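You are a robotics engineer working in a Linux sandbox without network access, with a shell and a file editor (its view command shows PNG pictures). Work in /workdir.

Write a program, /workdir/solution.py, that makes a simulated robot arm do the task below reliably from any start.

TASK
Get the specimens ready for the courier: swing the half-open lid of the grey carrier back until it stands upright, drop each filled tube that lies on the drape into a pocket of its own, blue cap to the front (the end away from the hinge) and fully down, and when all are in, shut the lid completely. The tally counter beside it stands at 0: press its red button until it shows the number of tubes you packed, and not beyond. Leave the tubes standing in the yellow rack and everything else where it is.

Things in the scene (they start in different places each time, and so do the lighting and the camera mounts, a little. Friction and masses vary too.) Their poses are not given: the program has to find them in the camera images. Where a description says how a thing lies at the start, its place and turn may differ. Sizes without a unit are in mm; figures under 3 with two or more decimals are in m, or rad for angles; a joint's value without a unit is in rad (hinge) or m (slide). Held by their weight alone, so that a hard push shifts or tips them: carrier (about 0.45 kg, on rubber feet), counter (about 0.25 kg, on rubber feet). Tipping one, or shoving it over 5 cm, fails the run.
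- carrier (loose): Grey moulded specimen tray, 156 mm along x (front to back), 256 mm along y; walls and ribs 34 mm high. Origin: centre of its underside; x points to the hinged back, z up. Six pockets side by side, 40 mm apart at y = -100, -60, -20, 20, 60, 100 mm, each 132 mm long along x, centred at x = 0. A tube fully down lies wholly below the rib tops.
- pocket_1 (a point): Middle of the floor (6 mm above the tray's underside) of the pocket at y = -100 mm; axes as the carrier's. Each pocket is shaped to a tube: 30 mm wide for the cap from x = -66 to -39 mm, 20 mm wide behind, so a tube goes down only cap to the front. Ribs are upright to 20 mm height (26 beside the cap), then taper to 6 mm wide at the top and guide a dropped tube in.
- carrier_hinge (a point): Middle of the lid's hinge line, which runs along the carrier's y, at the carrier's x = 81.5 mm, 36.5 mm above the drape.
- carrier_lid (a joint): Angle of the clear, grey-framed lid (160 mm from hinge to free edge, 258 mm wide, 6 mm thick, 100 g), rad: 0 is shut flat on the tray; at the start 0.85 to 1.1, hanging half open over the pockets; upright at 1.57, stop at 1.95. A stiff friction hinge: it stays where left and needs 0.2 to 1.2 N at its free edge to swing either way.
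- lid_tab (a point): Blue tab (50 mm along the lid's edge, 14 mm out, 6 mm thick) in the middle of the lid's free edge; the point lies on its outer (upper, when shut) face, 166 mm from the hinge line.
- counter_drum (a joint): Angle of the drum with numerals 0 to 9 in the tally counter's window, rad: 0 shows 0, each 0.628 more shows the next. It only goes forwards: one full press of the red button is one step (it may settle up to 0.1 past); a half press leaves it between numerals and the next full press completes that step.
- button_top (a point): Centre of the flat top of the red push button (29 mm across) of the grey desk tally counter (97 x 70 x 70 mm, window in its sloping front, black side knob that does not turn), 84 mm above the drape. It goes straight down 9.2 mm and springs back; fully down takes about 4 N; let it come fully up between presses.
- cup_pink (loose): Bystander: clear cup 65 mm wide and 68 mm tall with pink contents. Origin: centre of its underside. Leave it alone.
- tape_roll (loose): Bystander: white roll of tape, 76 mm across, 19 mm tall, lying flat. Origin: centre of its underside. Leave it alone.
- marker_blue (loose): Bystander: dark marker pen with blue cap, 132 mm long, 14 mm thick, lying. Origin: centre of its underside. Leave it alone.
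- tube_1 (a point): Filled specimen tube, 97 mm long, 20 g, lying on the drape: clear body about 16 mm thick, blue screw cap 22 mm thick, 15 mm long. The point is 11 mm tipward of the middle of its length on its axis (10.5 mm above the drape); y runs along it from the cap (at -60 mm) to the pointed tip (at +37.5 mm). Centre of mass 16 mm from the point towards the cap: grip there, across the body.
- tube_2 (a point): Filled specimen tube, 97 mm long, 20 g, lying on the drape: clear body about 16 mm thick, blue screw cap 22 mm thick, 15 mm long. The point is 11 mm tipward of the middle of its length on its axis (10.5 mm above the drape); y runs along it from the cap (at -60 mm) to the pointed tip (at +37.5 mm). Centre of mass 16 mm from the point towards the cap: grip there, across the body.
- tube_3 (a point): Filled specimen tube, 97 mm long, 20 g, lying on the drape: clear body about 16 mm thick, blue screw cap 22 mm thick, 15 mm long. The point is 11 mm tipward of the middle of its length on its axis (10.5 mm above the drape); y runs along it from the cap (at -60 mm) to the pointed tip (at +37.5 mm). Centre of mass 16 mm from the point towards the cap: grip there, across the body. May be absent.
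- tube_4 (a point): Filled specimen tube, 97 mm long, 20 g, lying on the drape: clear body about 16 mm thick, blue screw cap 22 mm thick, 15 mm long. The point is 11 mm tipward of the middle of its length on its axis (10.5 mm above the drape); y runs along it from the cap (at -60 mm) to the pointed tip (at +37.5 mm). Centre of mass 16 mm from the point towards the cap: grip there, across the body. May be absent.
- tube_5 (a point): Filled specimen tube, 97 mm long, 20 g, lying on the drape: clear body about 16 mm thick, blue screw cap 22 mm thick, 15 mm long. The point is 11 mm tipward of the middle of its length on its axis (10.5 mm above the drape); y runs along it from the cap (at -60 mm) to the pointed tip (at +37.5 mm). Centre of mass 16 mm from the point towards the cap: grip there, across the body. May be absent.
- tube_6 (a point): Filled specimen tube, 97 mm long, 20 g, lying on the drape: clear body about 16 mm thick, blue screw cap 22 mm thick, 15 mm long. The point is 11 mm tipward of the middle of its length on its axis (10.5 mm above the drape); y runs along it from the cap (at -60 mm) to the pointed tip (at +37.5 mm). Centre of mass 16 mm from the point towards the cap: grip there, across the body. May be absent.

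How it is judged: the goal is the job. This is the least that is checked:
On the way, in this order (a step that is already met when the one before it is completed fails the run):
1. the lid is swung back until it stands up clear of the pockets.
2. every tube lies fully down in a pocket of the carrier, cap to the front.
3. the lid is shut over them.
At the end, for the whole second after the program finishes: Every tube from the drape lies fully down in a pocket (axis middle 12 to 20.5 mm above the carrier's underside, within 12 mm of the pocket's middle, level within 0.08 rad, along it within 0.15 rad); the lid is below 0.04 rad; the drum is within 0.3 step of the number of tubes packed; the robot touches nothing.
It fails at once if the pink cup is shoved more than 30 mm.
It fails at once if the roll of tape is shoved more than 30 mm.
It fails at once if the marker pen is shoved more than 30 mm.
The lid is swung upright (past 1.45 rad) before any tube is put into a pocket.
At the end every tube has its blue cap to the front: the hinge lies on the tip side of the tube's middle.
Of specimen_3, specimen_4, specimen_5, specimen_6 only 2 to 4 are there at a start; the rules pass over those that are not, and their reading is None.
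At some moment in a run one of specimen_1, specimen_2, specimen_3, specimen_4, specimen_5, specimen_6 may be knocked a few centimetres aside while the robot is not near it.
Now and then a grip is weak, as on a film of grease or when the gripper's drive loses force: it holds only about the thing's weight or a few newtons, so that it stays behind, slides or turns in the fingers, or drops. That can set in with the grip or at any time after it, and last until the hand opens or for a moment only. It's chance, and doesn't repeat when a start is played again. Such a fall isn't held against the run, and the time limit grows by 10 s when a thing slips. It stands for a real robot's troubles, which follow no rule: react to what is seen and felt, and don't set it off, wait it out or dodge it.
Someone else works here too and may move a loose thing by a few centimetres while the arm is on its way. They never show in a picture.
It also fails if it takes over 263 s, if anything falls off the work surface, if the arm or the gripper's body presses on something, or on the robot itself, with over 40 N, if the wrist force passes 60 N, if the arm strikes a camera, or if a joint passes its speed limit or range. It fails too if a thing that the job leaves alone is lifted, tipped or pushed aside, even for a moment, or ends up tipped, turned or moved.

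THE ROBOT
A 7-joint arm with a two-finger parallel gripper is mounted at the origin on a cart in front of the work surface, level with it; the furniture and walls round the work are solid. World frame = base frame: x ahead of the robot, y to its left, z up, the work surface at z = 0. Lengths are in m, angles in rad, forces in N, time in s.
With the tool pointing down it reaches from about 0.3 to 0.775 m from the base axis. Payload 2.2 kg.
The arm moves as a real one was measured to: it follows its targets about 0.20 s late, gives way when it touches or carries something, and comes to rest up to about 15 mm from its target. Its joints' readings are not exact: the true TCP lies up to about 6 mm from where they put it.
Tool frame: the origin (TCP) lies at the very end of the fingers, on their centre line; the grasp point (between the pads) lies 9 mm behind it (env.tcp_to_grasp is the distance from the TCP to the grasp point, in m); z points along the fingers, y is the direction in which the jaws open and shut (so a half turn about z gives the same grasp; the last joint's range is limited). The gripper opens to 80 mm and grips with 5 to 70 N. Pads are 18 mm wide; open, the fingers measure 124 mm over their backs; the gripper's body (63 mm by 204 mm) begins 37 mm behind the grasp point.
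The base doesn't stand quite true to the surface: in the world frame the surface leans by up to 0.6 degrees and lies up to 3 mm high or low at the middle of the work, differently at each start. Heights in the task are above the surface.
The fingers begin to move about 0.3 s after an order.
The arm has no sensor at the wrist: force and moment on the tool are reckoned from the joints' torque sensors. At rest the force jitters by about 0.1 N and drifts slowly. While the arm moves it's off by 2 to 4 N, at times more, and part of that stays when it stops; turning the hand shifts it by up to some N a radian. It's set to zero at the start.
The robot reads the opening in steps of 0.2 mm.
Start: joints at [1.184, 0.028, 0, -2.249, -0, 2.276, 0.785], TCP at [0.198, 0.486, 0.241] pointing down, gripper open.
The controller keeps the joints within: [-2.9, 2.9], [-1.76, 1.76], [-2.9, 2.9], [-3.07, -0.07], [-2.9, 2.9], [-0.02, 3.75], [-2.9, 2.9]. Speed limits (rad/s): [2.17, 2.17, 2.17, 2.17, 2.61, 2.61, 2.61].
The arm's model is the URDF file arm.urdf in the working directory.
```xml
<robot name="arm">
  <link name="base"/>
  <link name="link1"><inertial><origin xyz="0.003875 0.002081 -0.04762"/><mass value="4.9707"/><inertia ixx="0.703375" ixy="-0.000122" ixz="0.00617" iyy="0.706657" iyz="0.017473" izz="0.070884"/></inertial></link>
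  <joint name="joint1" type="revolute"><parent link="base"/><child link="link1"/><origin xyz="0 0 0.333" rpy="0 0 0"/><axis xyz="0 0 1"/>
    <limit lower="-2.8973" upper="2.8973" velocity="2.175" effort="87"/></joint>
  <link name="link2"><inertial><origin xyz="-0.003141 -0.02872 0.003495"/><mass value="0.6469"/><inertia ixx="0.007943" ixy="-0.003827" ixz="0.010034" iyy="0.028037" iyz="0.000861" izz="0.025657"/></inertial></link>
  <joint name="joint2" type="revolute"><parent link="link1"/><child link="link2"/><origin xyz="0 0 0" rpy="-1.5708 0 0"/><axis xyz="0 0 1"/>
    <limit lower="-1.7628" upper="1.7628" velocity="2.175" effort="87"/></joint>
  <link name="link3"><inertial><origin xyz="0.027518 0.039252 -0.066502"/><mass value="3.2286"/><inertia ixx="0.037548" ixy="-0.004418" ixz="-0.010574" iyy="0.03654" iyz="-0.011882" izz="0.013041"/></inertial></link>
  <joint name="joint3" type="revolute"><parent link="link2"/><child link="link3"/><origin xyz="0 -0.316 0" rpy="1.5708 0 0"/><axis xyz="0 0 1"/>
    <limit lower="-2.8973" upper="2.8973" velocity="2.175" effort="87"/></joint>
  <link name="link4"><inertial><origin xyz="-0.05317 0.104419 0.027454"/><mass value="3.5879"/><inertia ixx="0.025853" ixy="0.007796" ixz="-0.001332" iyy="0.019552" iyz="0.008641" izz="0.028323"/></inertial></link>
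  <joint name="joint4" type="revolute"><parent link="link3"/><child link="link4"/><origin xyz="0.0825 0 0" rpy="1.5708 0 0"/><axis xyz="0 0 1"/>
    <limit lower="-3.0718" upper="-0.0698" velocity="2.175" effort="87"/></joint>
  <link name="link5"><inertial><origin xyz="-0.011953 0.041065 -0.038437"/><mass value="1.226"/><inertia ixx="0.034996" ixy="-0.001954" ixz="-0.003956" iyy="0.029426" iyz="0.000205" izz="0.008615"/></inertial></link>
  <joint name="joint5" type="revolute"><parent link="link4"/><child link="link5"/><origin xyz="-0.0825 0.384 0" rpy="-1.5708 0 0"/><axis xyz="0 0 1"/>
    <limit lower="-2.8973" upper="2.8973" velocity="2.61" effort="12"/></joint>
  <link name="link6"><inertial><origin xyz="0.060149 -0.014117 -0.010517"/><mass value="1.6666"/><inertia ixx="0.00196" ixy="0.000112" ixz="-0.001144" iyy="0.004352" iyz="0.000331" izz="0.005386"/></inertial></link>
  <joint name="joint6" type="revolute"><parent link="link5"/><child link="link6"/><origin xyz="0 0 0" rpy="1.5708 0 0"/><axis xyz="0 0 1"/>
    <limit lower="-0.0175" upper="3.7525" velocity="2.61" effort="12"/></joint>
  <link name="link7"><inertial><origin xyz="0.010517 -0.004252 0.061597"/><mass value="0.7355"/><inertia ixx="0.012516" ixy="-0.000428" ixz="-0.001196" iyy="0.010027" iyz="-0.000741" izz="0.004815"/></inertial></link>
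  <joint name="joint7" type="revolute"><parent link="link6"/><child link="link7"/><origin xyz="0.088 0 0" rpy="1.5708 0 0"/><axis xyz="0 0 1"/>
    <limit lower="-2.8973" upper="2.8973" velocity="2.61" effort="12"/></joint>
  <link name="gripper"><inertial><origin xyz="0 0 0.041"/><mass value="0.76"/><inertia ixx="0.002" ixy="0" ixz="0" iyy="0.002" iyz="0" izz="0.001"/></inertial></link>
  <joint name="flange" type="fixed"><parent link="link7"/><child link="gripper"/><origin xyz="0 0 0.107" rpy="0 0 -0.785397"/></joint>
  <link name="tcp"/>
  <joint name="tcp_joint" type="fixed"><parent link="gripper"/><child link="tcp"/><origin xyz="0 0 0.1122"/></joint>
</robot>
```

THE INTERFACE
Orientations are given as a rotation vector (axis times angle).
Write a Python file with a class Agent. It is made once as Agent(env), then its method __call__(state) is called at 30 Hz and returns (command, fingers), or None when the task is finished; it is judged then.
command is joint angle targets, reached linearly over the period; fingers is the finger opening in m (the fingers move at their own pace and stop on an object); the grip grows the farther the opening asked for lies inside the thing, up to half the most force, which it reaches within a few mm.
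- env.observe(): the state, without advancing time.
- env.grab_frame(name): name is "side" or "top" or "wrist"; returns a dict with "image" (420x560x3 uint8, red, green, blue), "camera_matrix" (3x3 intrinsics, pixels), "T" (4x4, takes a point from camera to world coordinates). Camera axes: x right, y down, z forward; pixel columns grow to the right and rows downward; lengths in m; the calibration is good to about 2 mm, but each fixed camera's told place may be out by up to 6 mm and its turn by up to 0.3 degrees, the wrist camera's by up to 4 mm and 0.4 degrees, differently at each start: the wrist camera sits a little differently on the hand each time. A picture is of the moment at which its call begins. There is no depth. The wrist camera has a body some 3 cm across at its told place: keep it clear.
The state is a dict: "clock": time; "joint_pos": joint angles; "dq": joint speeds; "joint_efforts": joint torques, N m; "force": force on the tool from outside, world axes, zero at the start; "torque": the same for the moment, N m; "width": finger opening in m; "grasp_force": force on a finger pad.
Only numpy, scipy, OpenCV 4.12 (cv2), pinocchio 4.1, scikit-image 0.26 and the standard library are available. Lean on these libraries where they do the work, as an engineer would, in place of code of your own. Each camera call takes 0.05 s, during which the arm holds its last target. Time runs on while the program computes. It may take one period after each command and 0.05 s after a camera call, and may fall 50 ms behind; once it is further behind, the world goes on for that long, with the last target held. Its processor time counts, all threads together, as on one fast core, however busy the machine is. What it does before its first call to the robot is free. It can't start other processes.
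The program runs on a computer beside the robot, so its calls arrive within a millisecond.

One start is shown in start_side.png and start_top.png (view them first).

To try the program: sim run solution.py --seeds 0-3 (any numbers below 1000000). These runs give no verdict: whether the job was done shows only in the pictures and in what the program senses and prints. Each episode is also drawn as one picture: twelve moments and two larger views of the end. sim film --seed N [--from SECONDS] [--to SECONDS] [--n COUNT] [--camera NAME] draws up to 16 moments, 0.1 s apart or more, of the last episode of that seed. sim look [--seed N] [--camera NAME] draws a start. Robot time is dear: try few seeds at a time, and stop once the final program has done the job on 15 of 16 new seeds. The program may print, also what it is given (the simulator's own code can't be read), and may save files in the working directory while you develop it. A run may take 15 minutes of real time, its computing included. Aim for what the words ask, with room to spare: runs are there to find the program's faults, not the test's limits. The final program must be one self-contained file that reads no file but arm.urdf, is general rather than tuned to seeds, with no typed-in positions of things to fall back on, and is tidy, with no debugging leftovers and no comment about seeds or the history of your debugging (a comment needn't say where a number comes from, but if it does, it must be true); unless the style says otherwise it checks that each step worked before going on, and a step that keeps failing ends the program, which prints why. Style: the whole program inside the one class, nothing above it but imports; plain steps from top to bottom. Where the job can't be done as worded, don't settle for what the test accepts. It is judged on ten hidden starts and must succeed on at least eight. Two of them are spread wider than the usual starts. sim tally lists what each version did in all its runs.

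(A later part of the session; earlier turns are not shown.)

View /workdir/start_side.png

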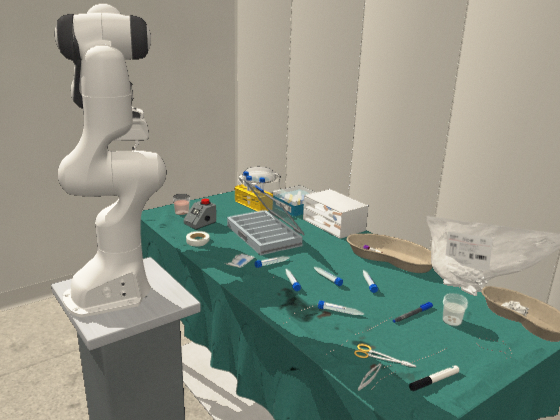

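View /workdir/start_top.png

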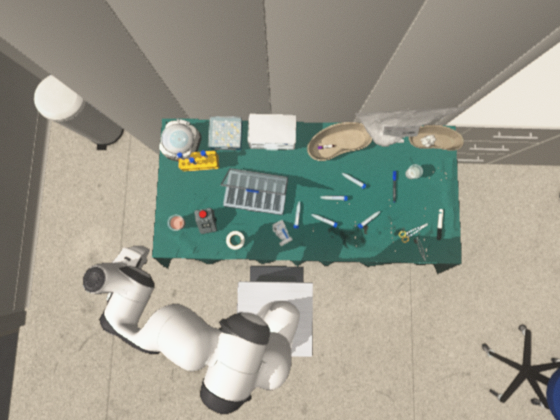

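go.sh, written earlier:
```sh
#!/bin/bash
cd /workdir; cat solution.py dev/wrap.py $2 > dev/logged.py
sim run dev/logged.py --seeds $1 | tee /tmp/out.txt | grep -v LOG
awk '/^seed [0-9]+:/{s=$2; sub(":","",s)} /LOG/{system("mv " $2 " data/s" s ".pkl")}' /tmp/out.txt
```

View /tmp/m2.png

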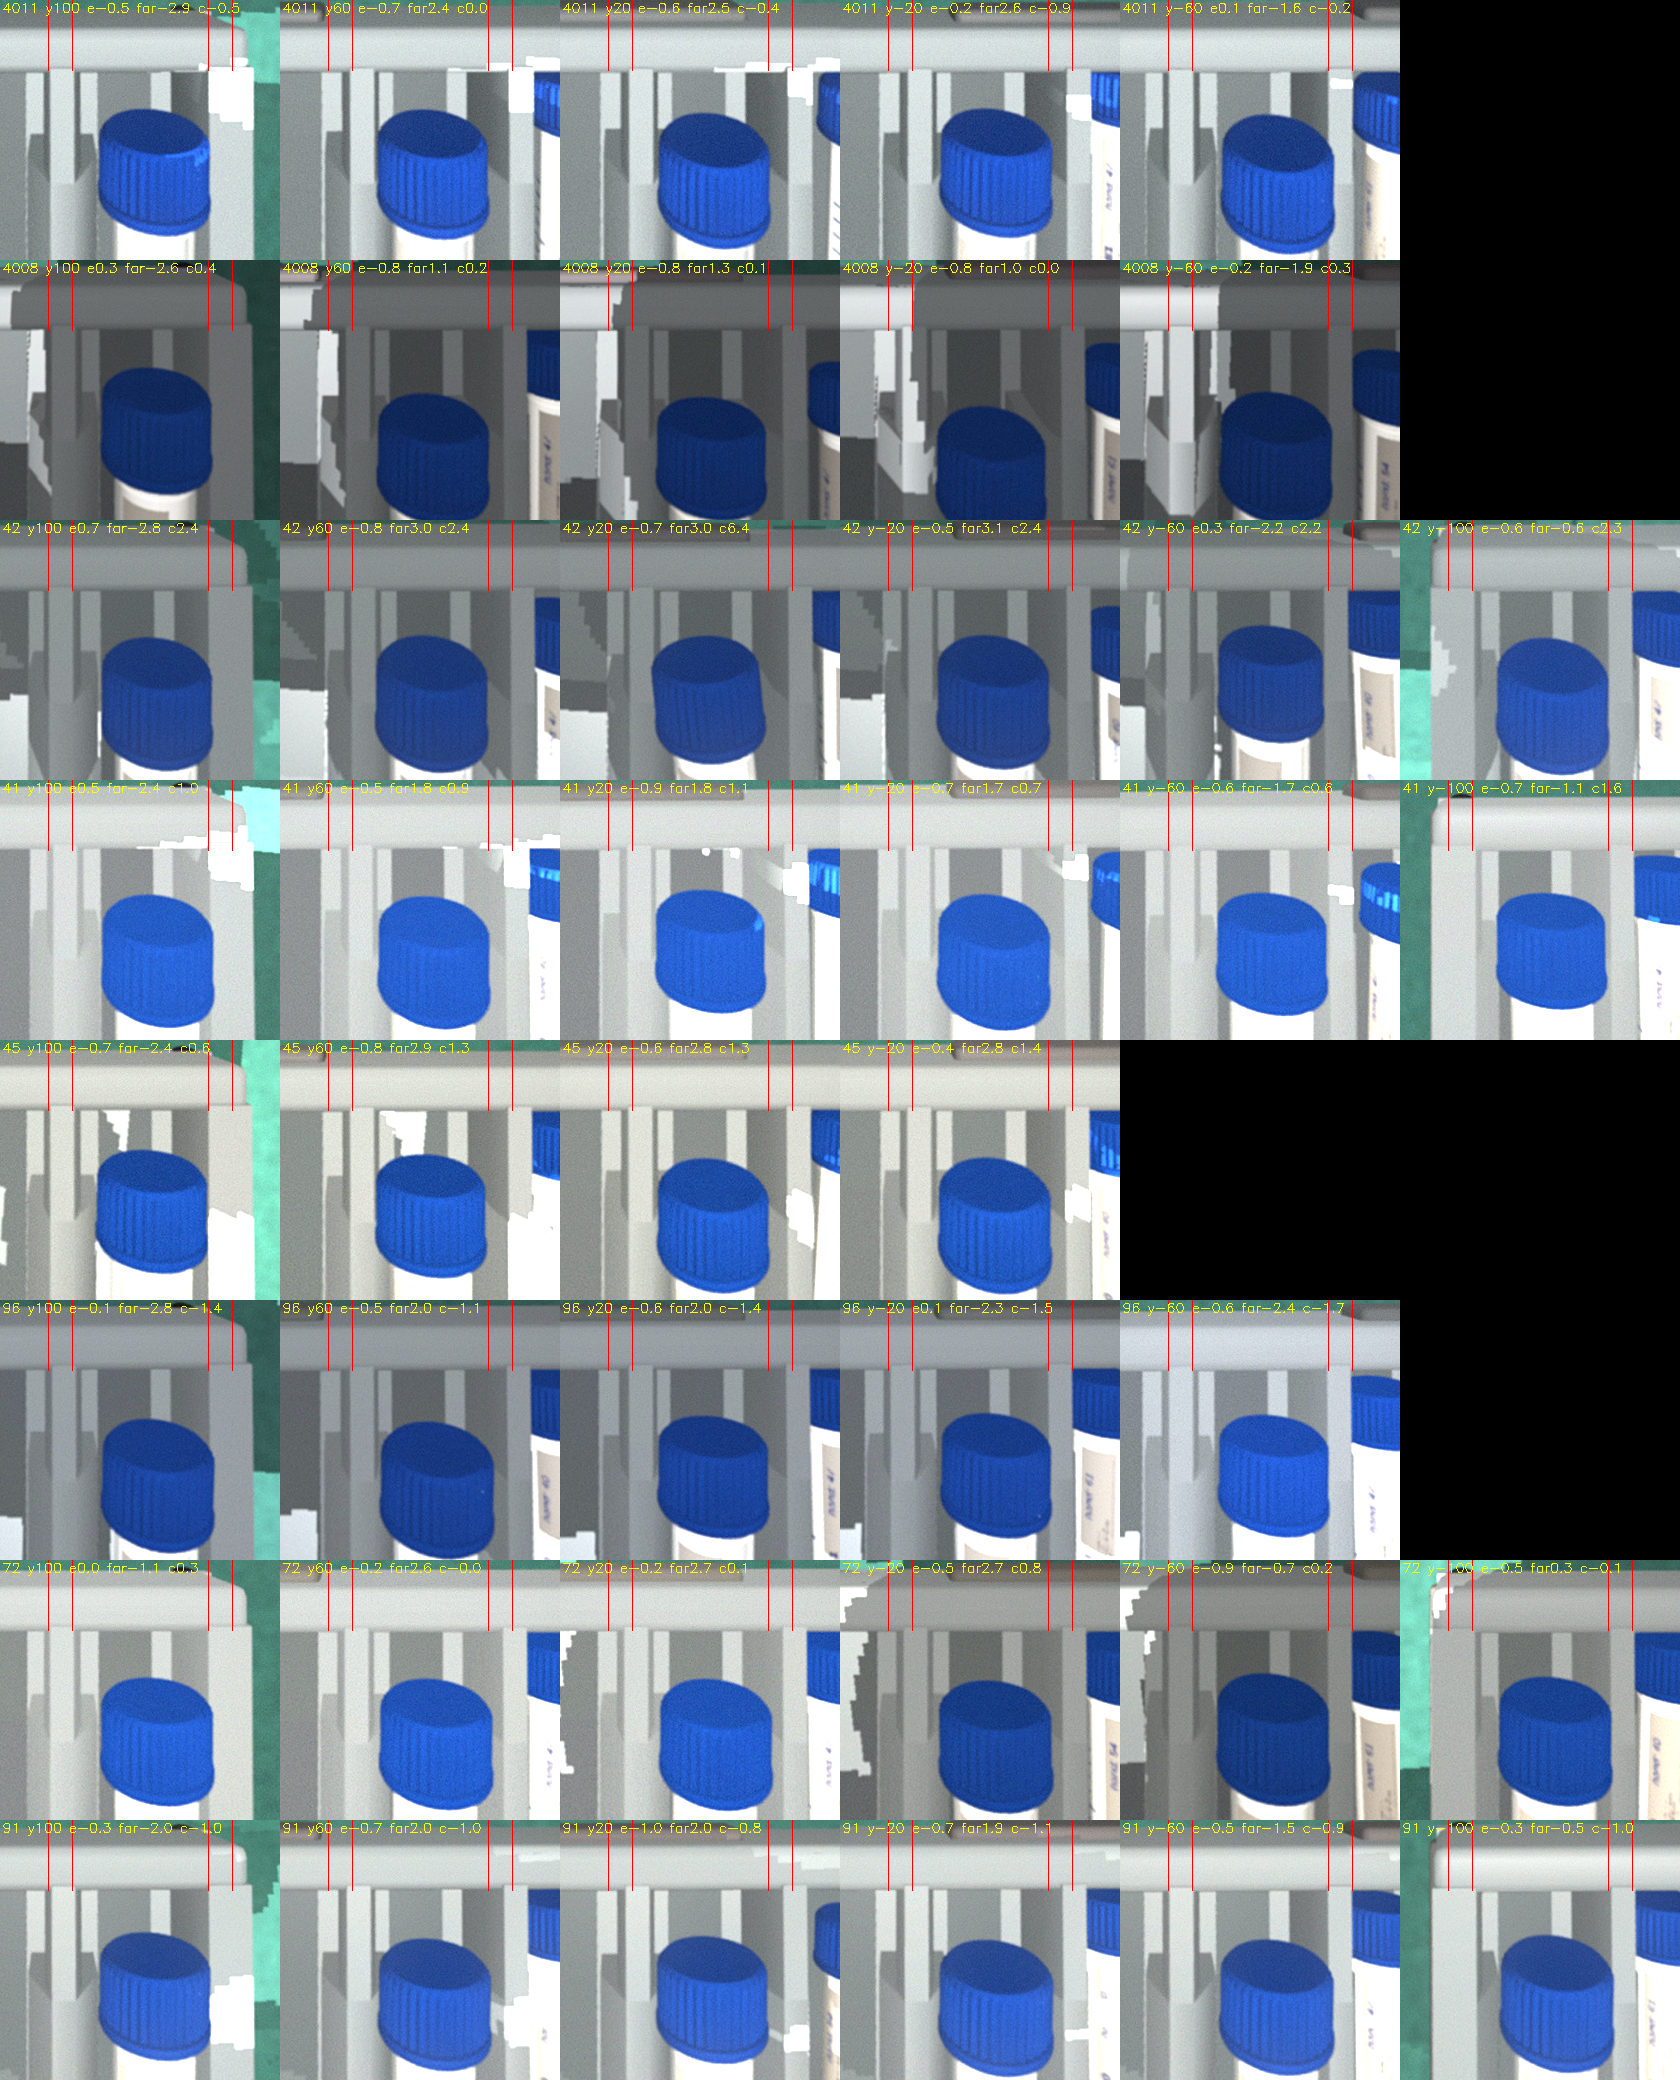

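```bash
cd /workdir && python3 - <<'E'
exec(open('dev/ed.py').read())
rep("""            view = self.look("wrist")
            cap = self.measure_held_cap(view)
            if (yield from self.track_carrier(view)):
                yield from self.move(lined_up(pocket, 0.05))
""","""            for stop in (np.copysign(0.10, y), pocket):  # the side wall shows truest from above the outermost pocket
                view = self.look("wrist")
                cap = self.measure_held_cap(view)
                if not (yield from self.track_carrier(view)):
                    break
                yield from self.move(lined_up(stop, 0.05), settle=0.2)
""")
rep("""        yield from self.slide_home(self.to_local(self.carrier, tube[:3])[0], self.POCKETS_Y[pocket])
""","""        x, y = self.to_local(self.carrier, tube[:3])[0], self.POCKETS_Y[pocket]
        cap = yield from self.measure_packed_cap(x, y)
        yield from self.push_home(cap[0], y)
""")
rep("Slides a tube that rides too far forward or back into its pocket; packs any other one afresh.","Pushes home a tube that rides high in its pocket; packs any other stray one afresh.")
rep("self.persist(self.seat_caps)","self.persist(self.seat_tubes, tries=2)")
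method('seat_caps','''
    def seat_tubes(self):
        """Measures every cap's height from close by and pushes home the tubes that lie higher than the rest."""
        pockets, caps = self.POCKETS_Y[self.filled], []
        for y in pockets:
            caps.append((yield from self.measure_packed_cap(self.SEAT_X, y)))
        down = min(np.percentile([cap[2] for cap in caps], 30), self.SEAT_Z)
        for y, cap in zip(pockets, caps):
            pushes = 0
            while cap[2] > down + 0.004:
                if pushes == 3:
                    raise RuntimeError("a tube does not go fully down")
                self.report(f"a tube lies {1000 * (cap[2] - down):.0f} mm high")
                yield from self.push_home(cap[0], y + (0, 0.002, -0.002)[pushes])
                cap = yield from self.measure_packed_cap(self.SEAT_X, y)
                pushes += 1
''')
method('slide_home','''
    def push_home(self, x, y):
        """Pushes a cap back off the front wall, or else presses the tube down and its cap off the shoulder."""
        side = np.sign(x - self.SEAT_X + 0.006)
        start, end = self.over_carrier(x + side * 0.030, y, 0), self.over_carrier(self.SEAT_X + side * 0.015, y, 0)
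        if side < 0:
            yield from self.push(start, end, self.WALL_TOP + 0.003, self.WALL_TOP + 0.012)
        else:
            yield from self.push(start, end, self.WALL_TOP - 0.010, self.WALL_TOP + 0.012, pad_force=2.5)
''')
rep("def push(self, start, end, lowest, highest):","def push(self, start, end, lowest, highest, pad_force=0.3):")
rep("self.creep(highest + 0.02 - lowest)","self.creep(highest + 0.02 - lowest, pad_force)")
rep("""    def measure_packed_cap(self, y):
        \"\"\"Middle of the cap in the pocket at y, in the carrier's frame, seen from straight above the pocket.\"\"\"
        yield from self.move(self.over_carrier(0.0, y + 0.019, 0.06), settle=0.15)""","""    def measure_packed_cap(self, x, y):
        \"\"\"Middle, in the carrier's frame, of the cap near x in the pocket at y, with the camera close above it.\"\"\"
        yield from self.move(self.over_carrier(0.0, y + 0.019, 0.065), settle=0.15)""")
rep("[self.SEAT_X, y, self.SEAT_Z]), 45)","[x, y, self.SEAT_Z]), 45)")
rep("if abs(gap) > 0.004:","if not -0.004 < gap < 0.0025:")
rep("    HALF_OPEN, UPRIGHT = 1.0, 1.62","    HALF_OPEN, UPRIGHT = 1.0, 1.62")
save()
E
awk 'length>120' solution.py
cat > dev/injE.py <<'E'
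_d=Agent.drop_in_pocket
def _dd(s):
    n=int(s.filled.sum()); first=n not in s.__dict__.setdefault('seen',set()); s.seen.add(n)
    if first:
        s.SEAT_X=Base.SEAT_X+[0,0,0,.012,-.012,0][n]; s.POCKETS_Y=Base.POCKETS_Y+[-.006,.006,-.007,0,0,.007][n]
    try: yield from _d(s)
    finally: s.SEAT_X=Base.SEAT_X; s.POCKETS_Y=Base.POCKETS_Y
Agent.drop_in_pocket=_dd
E
dev/go.sh 4008; dev/go.sh 4002 dev/injE.py; python3 /tmp/t10.py 4008 4002; python3 dev/show.py 4008 0 999 | grep "packed_cap"; python3 dev/show.py 4002 0 999 | grep "packed_cap\|touch_down 0.0[34]"
```

View /tmp/m2.png

```text
seed 4008: ran (151.37 s, 0.69 s of it while the program computed)
  peaks (forces smoothed over 0.04 s; joint_speed as a share of its limit): {'wrist_N': 11.67, 'joint_speed': 0.71}; upsets: ['specimen_3 knocked at 15.2 s']
  printed:
    95 s, the tube stayed behind.
    Done: 5 tubes packed, lid shut, button pressed 5 times.
seed 4008 drawn, picture: /workdir/pics/film_57_4008.png
1 run
seed 4002: ran (185.07 s, 0.94 s of it while the program computed)
  peaks (forces smoothed over 0.04 s; joint_speed as a share of its limit): {'wrist_N': 12.43, 'joint_speed': 0.7}; upsets: ['specimen_1 knocked at 11.0 s']
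  printed:
    83 s, pack next tube: the tube does not lie fully down in a pocket.
    112 s, pack next tube: the tube does not lie fully down in a pocket.
    Done: 6 tubes packed, lid shut, button pressed 6 times.
seed 4002 drawn, picture: /workdir/pics/film_58_4002.png
1 run
116.8 measure_packed_cap [-0.0546 -0.0596  0.0112]
117.6 measure_packed_cap [-0.056  -0.02    0.0104]
118.4 measure_packed_cap [-0.056   0.0202  0.0097]
119.3 measure_packed_cap [-0.0551  0.0632  0.0088]
120.1 measure_packed_cap [-0.0543  0.1023  0.009 ]
13.1 touch_down 0.0336 0.0 4.9
84.5 measure_packed_cap [-0.043  -0.0172  0.0276]
112.8 measure_packed_cap [-0.0655 -0.0613  0.0429]
147.0 measure_packed_cap [-0.0579 -0.0987  0.0095]
147.8 measure_packed_cap [-0.056  -0.0604  0.0099]
148.7 measure_packed_cap [-0.0529 -0.0196  0.01  ]
149.5 measure_packed_cap [-0.0565  0.0227  0.0099]
150.3 measure_packed_cap [-0.0554  0.0636  0.0108]
151.1 measure_packed_cap [-0.0567  0.0995  0.0097]
159.6 touch_down 0.0391 -0.0004 10.7
```

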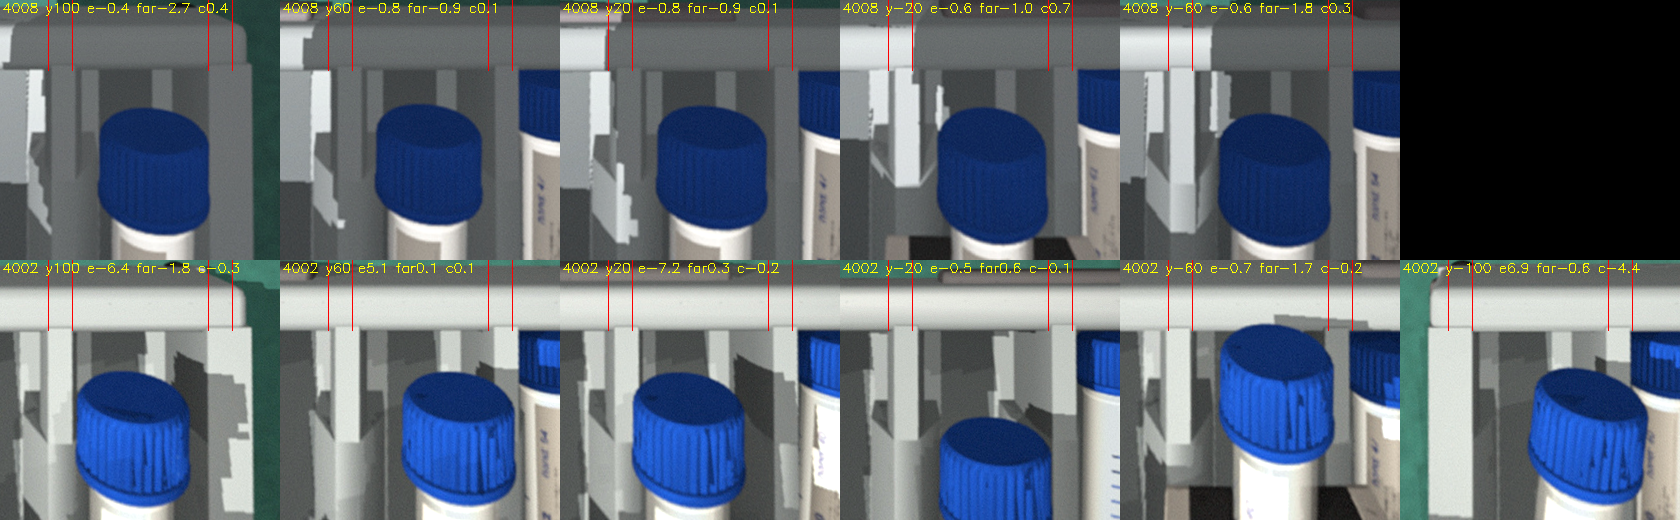

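```bash
cd /workdir && python3 - <<'E'
exec(open('dev/ed.py').read())
rep("""            for stop in (np.copysign(0.10, y), pocket):  # the side wall shows truest from above the outermost pocket
""","""            lookout = 0.10 if y > 0 else min(pocket, -0.06)  # from here the camera sees a side wall's top edge
            for stop in (lookout, pocket):
""")
rep("""        def lined_up(y, height):
            return self.over_carrier(self.SEAT_X + cap[0],""","""        def lined_up(y, height):  # a tube comes to rest a little ahead of where it is let go
            return self.over_carrier(self.SEAT_X + 0.0025 + cap[0],""")
rep("""            yield from self.move(lined_up(stop, 0.05), settle=0.2)
""","""            if self.distance(self.pose, lined_up(stop, 0.05)) > 0.01:
                    yield from self.move(lined_up(stop, 0.05), settle=0.2)
""")
save()
E
awk 'length>120' solution.py; python3 -m py_compile solution.py; md5sum solution.py; sed -n '80,100p;138,160p;232,272p;292,390p' solution.py; sim run solution.py --seeds 5000-5003; python3 dev/ends.py 5000 5001 5002 5003
```

View /tmp/e.png

```text
e21a55affea82458e6de715576fdbfc0  solution.py
            return None
        return self.servo(), self.opening

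    # ------------------------------------------------------------------ the job

    def job(self):
        self.survey()
        yield from self.persist(self.align_cameras)
        yield from self.persist(self.clear_behind_lid)
        yield from self.persist(self.open_lid)
        yield from self.persist(self.feel_level)
        while (yield from self.persist(self.pack_next_tube, tries=6)):
            pass
        count = int(self.filled.sum())
        yield from self.persist(self.seat_tubes, tries=2)
        yield from self.persist(self.shut_lid)
        for _ in range(count):
            yield from self.persist(self.press_button)
        yield from self.rise(0.18)
        print(f"Done: {count} tubes packed, lid shut, button pressed {count} times.")


    def clear_behind_lid(self):
        """Moves the tubes that the upright lid would shut in out into the open."""
        yield from self.inspect_lid()
        for tube in self.find_loose_tubes(self.look("top")):
            yield from self.free_from_lid(tube)

    def free_from_lid(self, tube):
        """Lays a tube in the open if the upright lid leaves the hand no room at it. Returns whether it did."""
        angles = (self.UPRIGHT, min(self.lid, 1.1), 0.7)
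        squeezes = np.array([self.plan_grip(tube, self.clutter[:0], angle)[3] for angle in angles])
        angle = angles[np.argmin(np.maximum(squeezes, 0.002) + [0, 0.002, 0.004])]
        if angle == self.UPRIGHT:
            return False
        if angle < self.lid - 0.05:
            yield from self.lower_lid(angle)
            yield from self.rise(0.24)
        yield from self.pick(tube)
        yield from self.set_down()
        return True

    def open_lid(self):
        """Pushes the tab back along its arc with the side of the shut fingers."""
    def confirm_all_packed(self):
        yield from self.inspect_pockets()
        expected = sum(not self.disproved(tube) for tube in self.first_tubes)
        if self.strays or self.filled.sum() < max(expected, 1):
            self.look_harder, self.misses = True, []
            raise RuntimeError(f"{self.filled.sum()} of {expected} tubes are packed and no other shows")

    def pick(self, tube):
        """Grips a tube and lifts it, looking again if it needs a nudge, is moved or stays behind."""
        rest = self.support_height(tube)
        on_drape, clutter = rest < 0.01, self.clutter
        for _ in range(5):
            tube, clutter, grip, squeeze = yield from self.sight(tube, clutter)
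            nudge = self.plan_nudge(tube, clutter) if squeeze > 0.007 else None
            if nudge:
                self.report("nudging a hemmed-in tube clear")
                yield from self.push(*nudge)
                continue
            columns = self.obstacles()  # the fingers feel low things gently, so those may be nearer than tall ones
            if squeeze > 0.02 or self.overlap(grip, self.opening, columns[columns[:, 2] > 0.04]) > 0.013:
                raise RuntimeError("a tube lies where the hand has no room")
            yield from self.travel(self.at_height(grip, rest + 0.045))
            if on_drape and self.nearest(self.find_caps(self.look("wrist"), tube[2]), tube, 0.009) is None:
                self.report("the tube moved as the hand came down")
                continue
            yield from self.move(self.at_height(grip, rest + 0.027), settle=0)
            height = yield from self.touch_down(0.045)
            if height > rest + 0.007:  # the back of a finger may have caught on something
                yield from self.set_fingers(max(self.opening - 0.016, 0.021))
                height = yield from self.touch_down(0.045)
            if height > rest + 0.011:
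                self.report("the hand met something beside the tube")
                self.blocked.append(grip)
                yield from self.rise(0.065)
                continue
            self.blocked = [old for old in self.blocked if self.distance(old, grip) > 0.08]
            yield from self.move(self.at_height(grip, (height if on_drape else max(height, rest)) + 0.0015), settle=0)
            yield from self.set_fingers(0.0)
            yield from self.rise(0.065)
            if self.holding():
                return
                self.misses.append(tube)
                raise RuntimeError("the tube is not where it was seen")
            tube, clutter = seen, self.find_clutter(view, seen, 0.17)
            _, grip, self.opening, squeeze = self.plan_grip(tube, clutter, turn_cost=2)
            if self.distance(grip, hover) < 0.025 and abs(grip[3] - hover[3]) < 0.5:
                break
        return tube, clutter, grip, squeeze

    def drop_in_pocket(self):
        """Lines the tube up beside the carrier, carries it low over the empty pockets and lets it go."""
        cap = self.measure_held_cap(self.look("wrist"))
        self.side_errors.append(cap[1])
        empty = self.POCKETS_Y[~self.filled]
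        if not len(empty):
            raise RuntimeError("no pocket is free")

        def lined_up(y, height):  # a tube comes to rest a little ahead of where it is let go
            return self.over_carrier(self.SEAT_X + 0.0025 + cap[0], y + cap[1], height)

        y = self.to_local(self.carrier, self.pose[:3])[1]
        if self.on_carrier(self.pose[:3], 0.0):
            pocket = empty[np.argmin(np.abs(empty - y))]
        else:
            pocket = empty[0] if y > 0 else empty[-1]
            yield from self.travel(lined_up(np.copysign(0.20, y), 0.06))
            lookout = 0.10 if y > 0 else min(pocket, -0.06)  # from here the camera sees a side wall's top edge
            for stop in (lookout, pocket):
                view = self.look("wrist")
                cap = self.measure_held_cap(view)
                if not (yield from self.track_carrier(view)):
                    break
                if self.distance(self.pose, lined_up(stop, 0.05)) > 0.01:
                    yield from self.move(lined_up(stop, 0.05), settle=0.2)
        for attempt in range(5):
            if self.pose[2] > self.level + 0.055:
                yield from self.travel(lined_up(pocket, 0.05))
            view = self.look("wrist")
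            cap = self.measure_held_cap(view)
            if attempt < 2 and not (yield from self.track_carrier(view)):
                continue
            if np.all(np.abs(view["hand"] - lined_up(pocket, self.DROP_HEIGHT)) < [0.002, 0.0025, 0.003, 0.05]):
                yield from self.set_fingers(0.032)
                yield from self.rise(0.07)
                return
            yield from self.move(lined_up(pocket, self.DROP_HEIGHT))
        raise RuntimeError("the tube could not be lined up with its pocket")

    def set_down(self):
        """Lays the held tube on the nearest free patch of drape, where it can be gripped afresh."""
        spots = self.grid(self.pose, 0.3, 0.02, 0).reshape(-1, 3)[:, :2]
        spots = spots[np.abs(np.linalg.norm(spots, axis=1) - 0.51) < 0.13]
        room = np.minimum(cKDTree(self.clutter[:, :2]).query(spots)[0],
                          cKDTree(self.obstacles()[:, :2]).query(spots)[0] - 0.04)
        x, y = spots[np.argmax(np.minimum(room, 0.08) - 0.05 * np.linalg.norm(spots - self.pose[:2], axis=1))]
        spot = np.array([x, y, 0, np.arctan2(y, x) + 2.9])
        yield from self.travel(self.at_height(spot, 0.08))
        yield from self.move(self.at_height(spot, 0.045))
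        yield from self.creep(0.04, pad_force=np.inf)
        yield from self.set_fingers(0.04)
        self.clutter = np.vstack([self.clutter, self.to_world(spot, [[end, 0, 0.02] for end in (-0.05, 0, 0.05)])])
        yield from self.rise(0.10)

    def rescue(self, tube):
        """Pushes home a tube that rides high in its pocket; packs any other stray one afresh."""
        pocket = self.pocket_under(tube, 0.014)
        if pocket is None or self.filled[pocket]:
            yield from self.pick(tube)
            yield from self.drop_in_pocket()
            return
        x, y = self.to_local(self.carrier, tube[:3])[0], self.POCKETS_Y[pocket]
        cap = yield from self.measure_packed_cap(x, y)
        yield from self.push_home(cap[0], y)

    def seat_tubes(self):
        """Measures every cap's height from close by and pushes home the tubes that lie higher than the rest."""
        pockets, caps = self.POCKETS_Y[self.filled], []
        for y in pockets:
            caps.append((yield from self.measure_packed_cap(self.SEAT_X, y)))
        down = min(np.percentile([cap[2] for cap in caps], 30), self.SEAT_Z)
        for y, cap in zip(pockets, caps):
            pushes = 0
            while cap[2] > down + 0.004:
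                if pushes == 3:
                    raise RuntimeError("a tube does not go fully down")
                self.report(f"a tube lies {1000 * (cap[2] - down):.0f} mm high")
                yield from self.push_home(cap[0], y + (0, 0.002, -0.002)[pushes])
                cap = yield from self.measure_packed_cap(self.SEAT_X, y)
                pushes += 1

    def push_home(self, x, y):
        """Pushes a cap back off the front wall, or else presses the tube down and its cap off the shoulder."""
        side = np.sign(x - self.SEAT_X + 0.006)
        start, end = self.over_carrier(x + side * 0.030, y, 0), self.over_carrier(self.SEAT_X + side * 0.015, y, 0)
        if side < 0:
            yield from self.push(start, end, self.WALL_TOP + 0.003, self.WALL_TOP + 0.012)
        else:
            yield from self.push(start, end, self.WALL_TOP - 0.010, self.WALL_TOP + 0.012, pad_force=2.5)

    def push(self, start, end, lowest, highest, pad_force=0.3):
seed 5000: ran (147.57 s, 0.72 s of it while the program computed)
  peaks (forces smoothed over 0.04 s; joint_speed as a share of its limit): {'wrist_N': 12.25, 'joint_speed': 0.7}; upsets: ['specimen_1 was moved 32 mm at 15.5 s', 'specimen_6 knocked at 24.1 s']
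  printed:
    Done: 6 tubes packed, lid shut, button pressed 6 times.
seed 5001: ran (130.01 s, 0.49 s of it while the program computed)
  peaks (forces smoothed over 0.04 s; joint_speed as a share of its limit): {'wrist_N': 12.2, 'joint_speed': 0.71}; upsets: ['specimen_1 knocked at 40.9 s']
  printed:
    Done: 4 tubes packed, lid shut, button pressed 4 times.
seed 5002: ran (118.25 s, 0.53 s of it while the program computed)
  peaks (forces smoothed over 0.04 s; joint_speed as a share of its limit): {'wrist_N': 11.69, 'joint_speed': 0.7}; upsets: ['specimen_1 was moved 31 mm at 18.4 s', 'specimen_4 knocked at 18.9 s']
  printed:
    Done: 4 tubes packed, lid shut, button pressed 4 times.
seed 5003: ran (182.27 s, 0.92 s of it while the program computed)
  peaks (forces smoothed over 0.04 s; joint_speed as a share of its limit): {'wrist_N': 12.44, 'joint_speed': 0.7}; upsets: ['specimen_1 was moved 25 mm at 14.3 s', 'specimen_1 knocked at 35.0 s']
  printed:
    Done: 6 tubes packed, lid shut, button pressed 6 times.
seed 5000 drawn, picture: /workdir/pics/film_62_5000.png
seed 5001 drawn, picture: /workdir/pics/film_62_5001.png
seed 5002 drawn, picture: /workdir/pics/film_62_5002.png
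seed 5003 drawn, picture: /workdir/pics/film_62_5003.png
4 run
```

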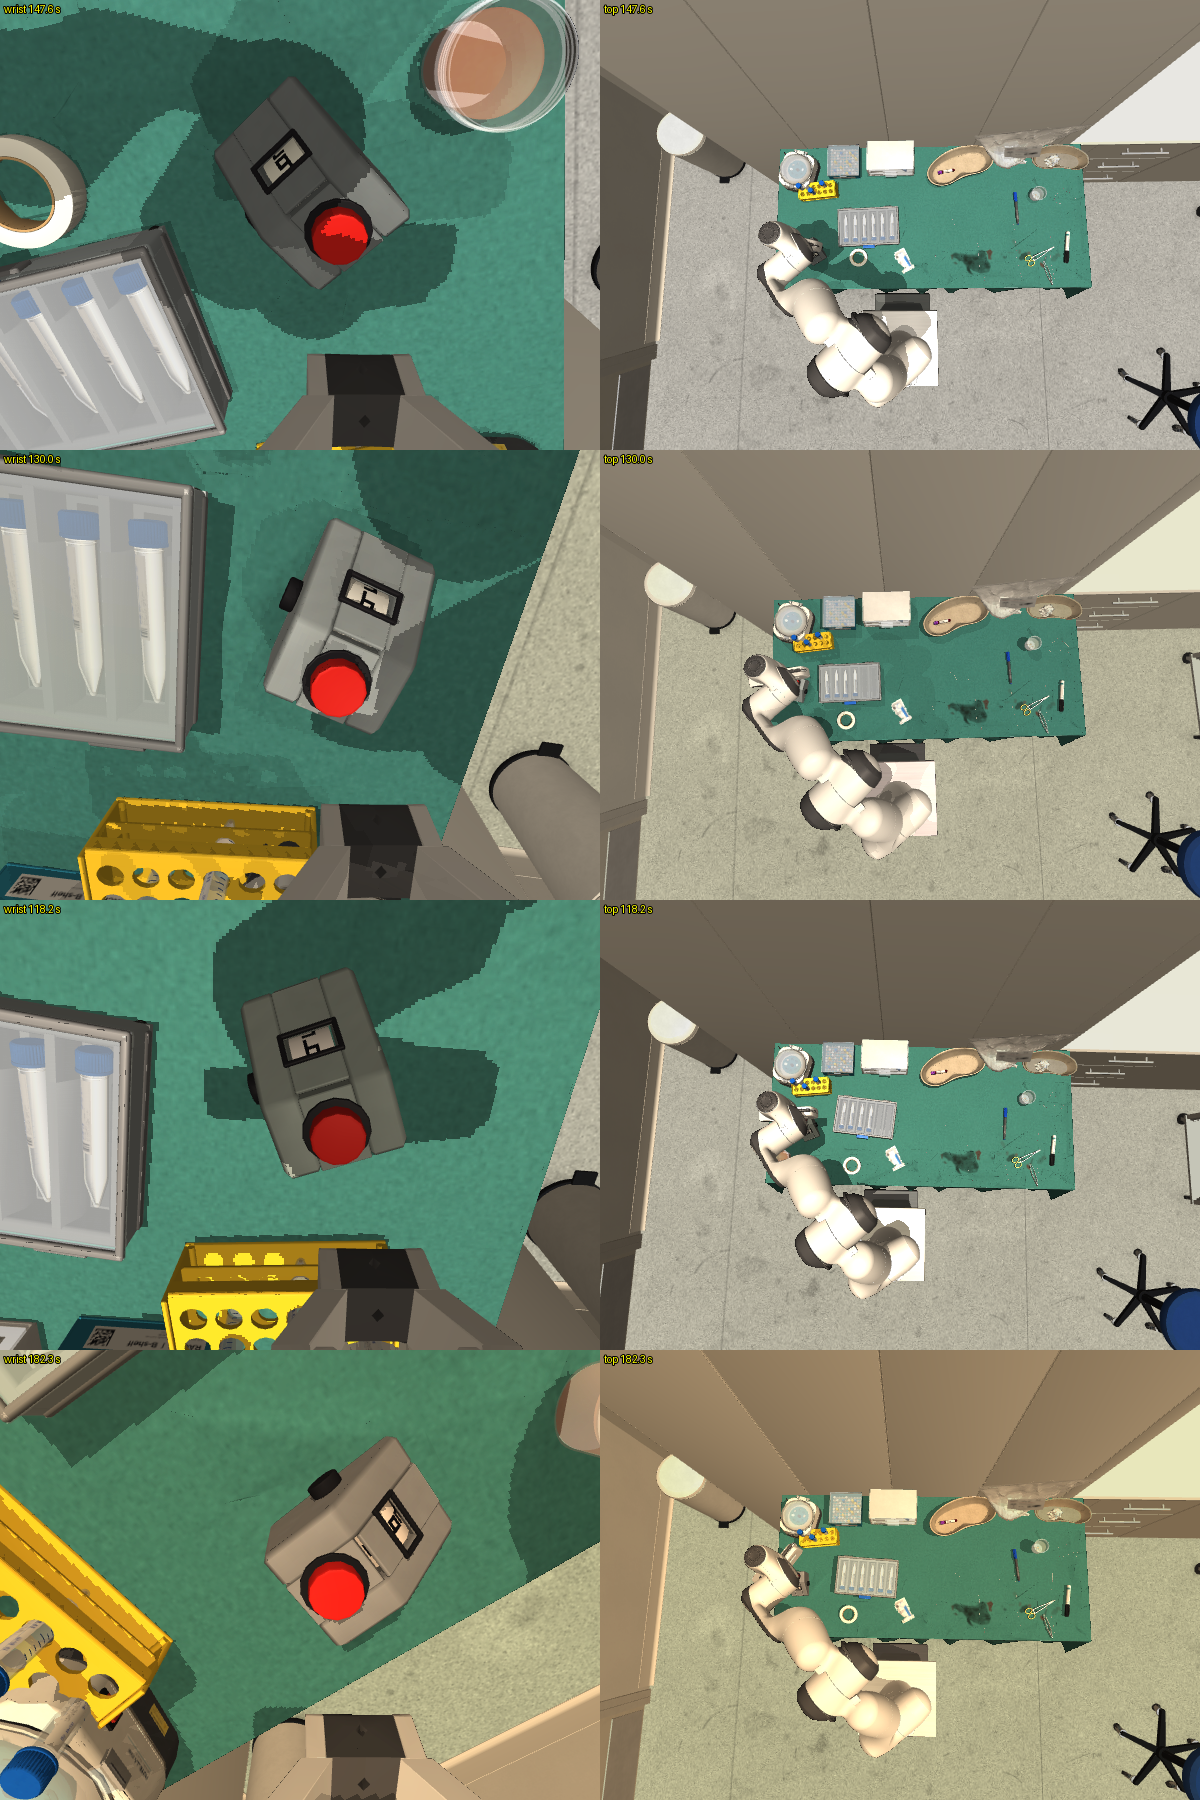

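```bash
cd /workdir && sim run solution.py --seeds 5004-5007; python3 dev/ends.py 5004 5005 5006 5007
```

View /tmp/e.png

```text
seed 5004: ran (128.79 s, 0.57 s of it while the program computed)
  peaks (forces smoothed over 0.04 s; joint_speed as a share of its limit): {'wrist_N': 11.6, 'joint_speed': 0.7}; upsets: ['specimen_3 knocked at 41.1 s']
  printed:
    Done: 4 tubes packed, lid shut, button pressed 4 times.
seed 5005: ran (140.87 s, 0.73 s of it while the program computed)
  peaks (forces smoothed over 0.04 s; joint_speed as a share of its limit): {'wrist_N': 12.58, 'joint_speed': 0.7}; upsets: ['specimen_2 knocked at 34.9 s']
  printed:
    Done: 5 tubes packed, lid shut, button pressed 5 times.
seed 5006: ran (178.68 s, 0.87 s of it while the program computed)
  peaks (forces smoothed over 0.04 s; joint_speed as a share of its limit): {'wrist_N': 11.32, 'joint_speed': 0.7}
  printed:
    Done: 6 tubes packed, lid shut, button pressed 6 times.
seed 5007: ran (125.89 s, 0.54 s of it while the program computed)
  peaks (forces smoothed over 0.04 s; joint_speed as a share of its limit): {'wrist_N': 12.72, 'joint_speed': 0.7}
  printed:
    Done: 4 tubes packed, lid shut, button pressed 4 times.
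seed 5004 drawn, picture: /workdir/pics/film_66_5004.png
seed 5005 drawn, picture: /workdir/pics/film_66_5005.png
seed 5006 drawn, picture: /workdir/pics/film_66_5006.png
seed 5007 drawn, picture: /workdir/pics/film_66_5007.png
4 run
```

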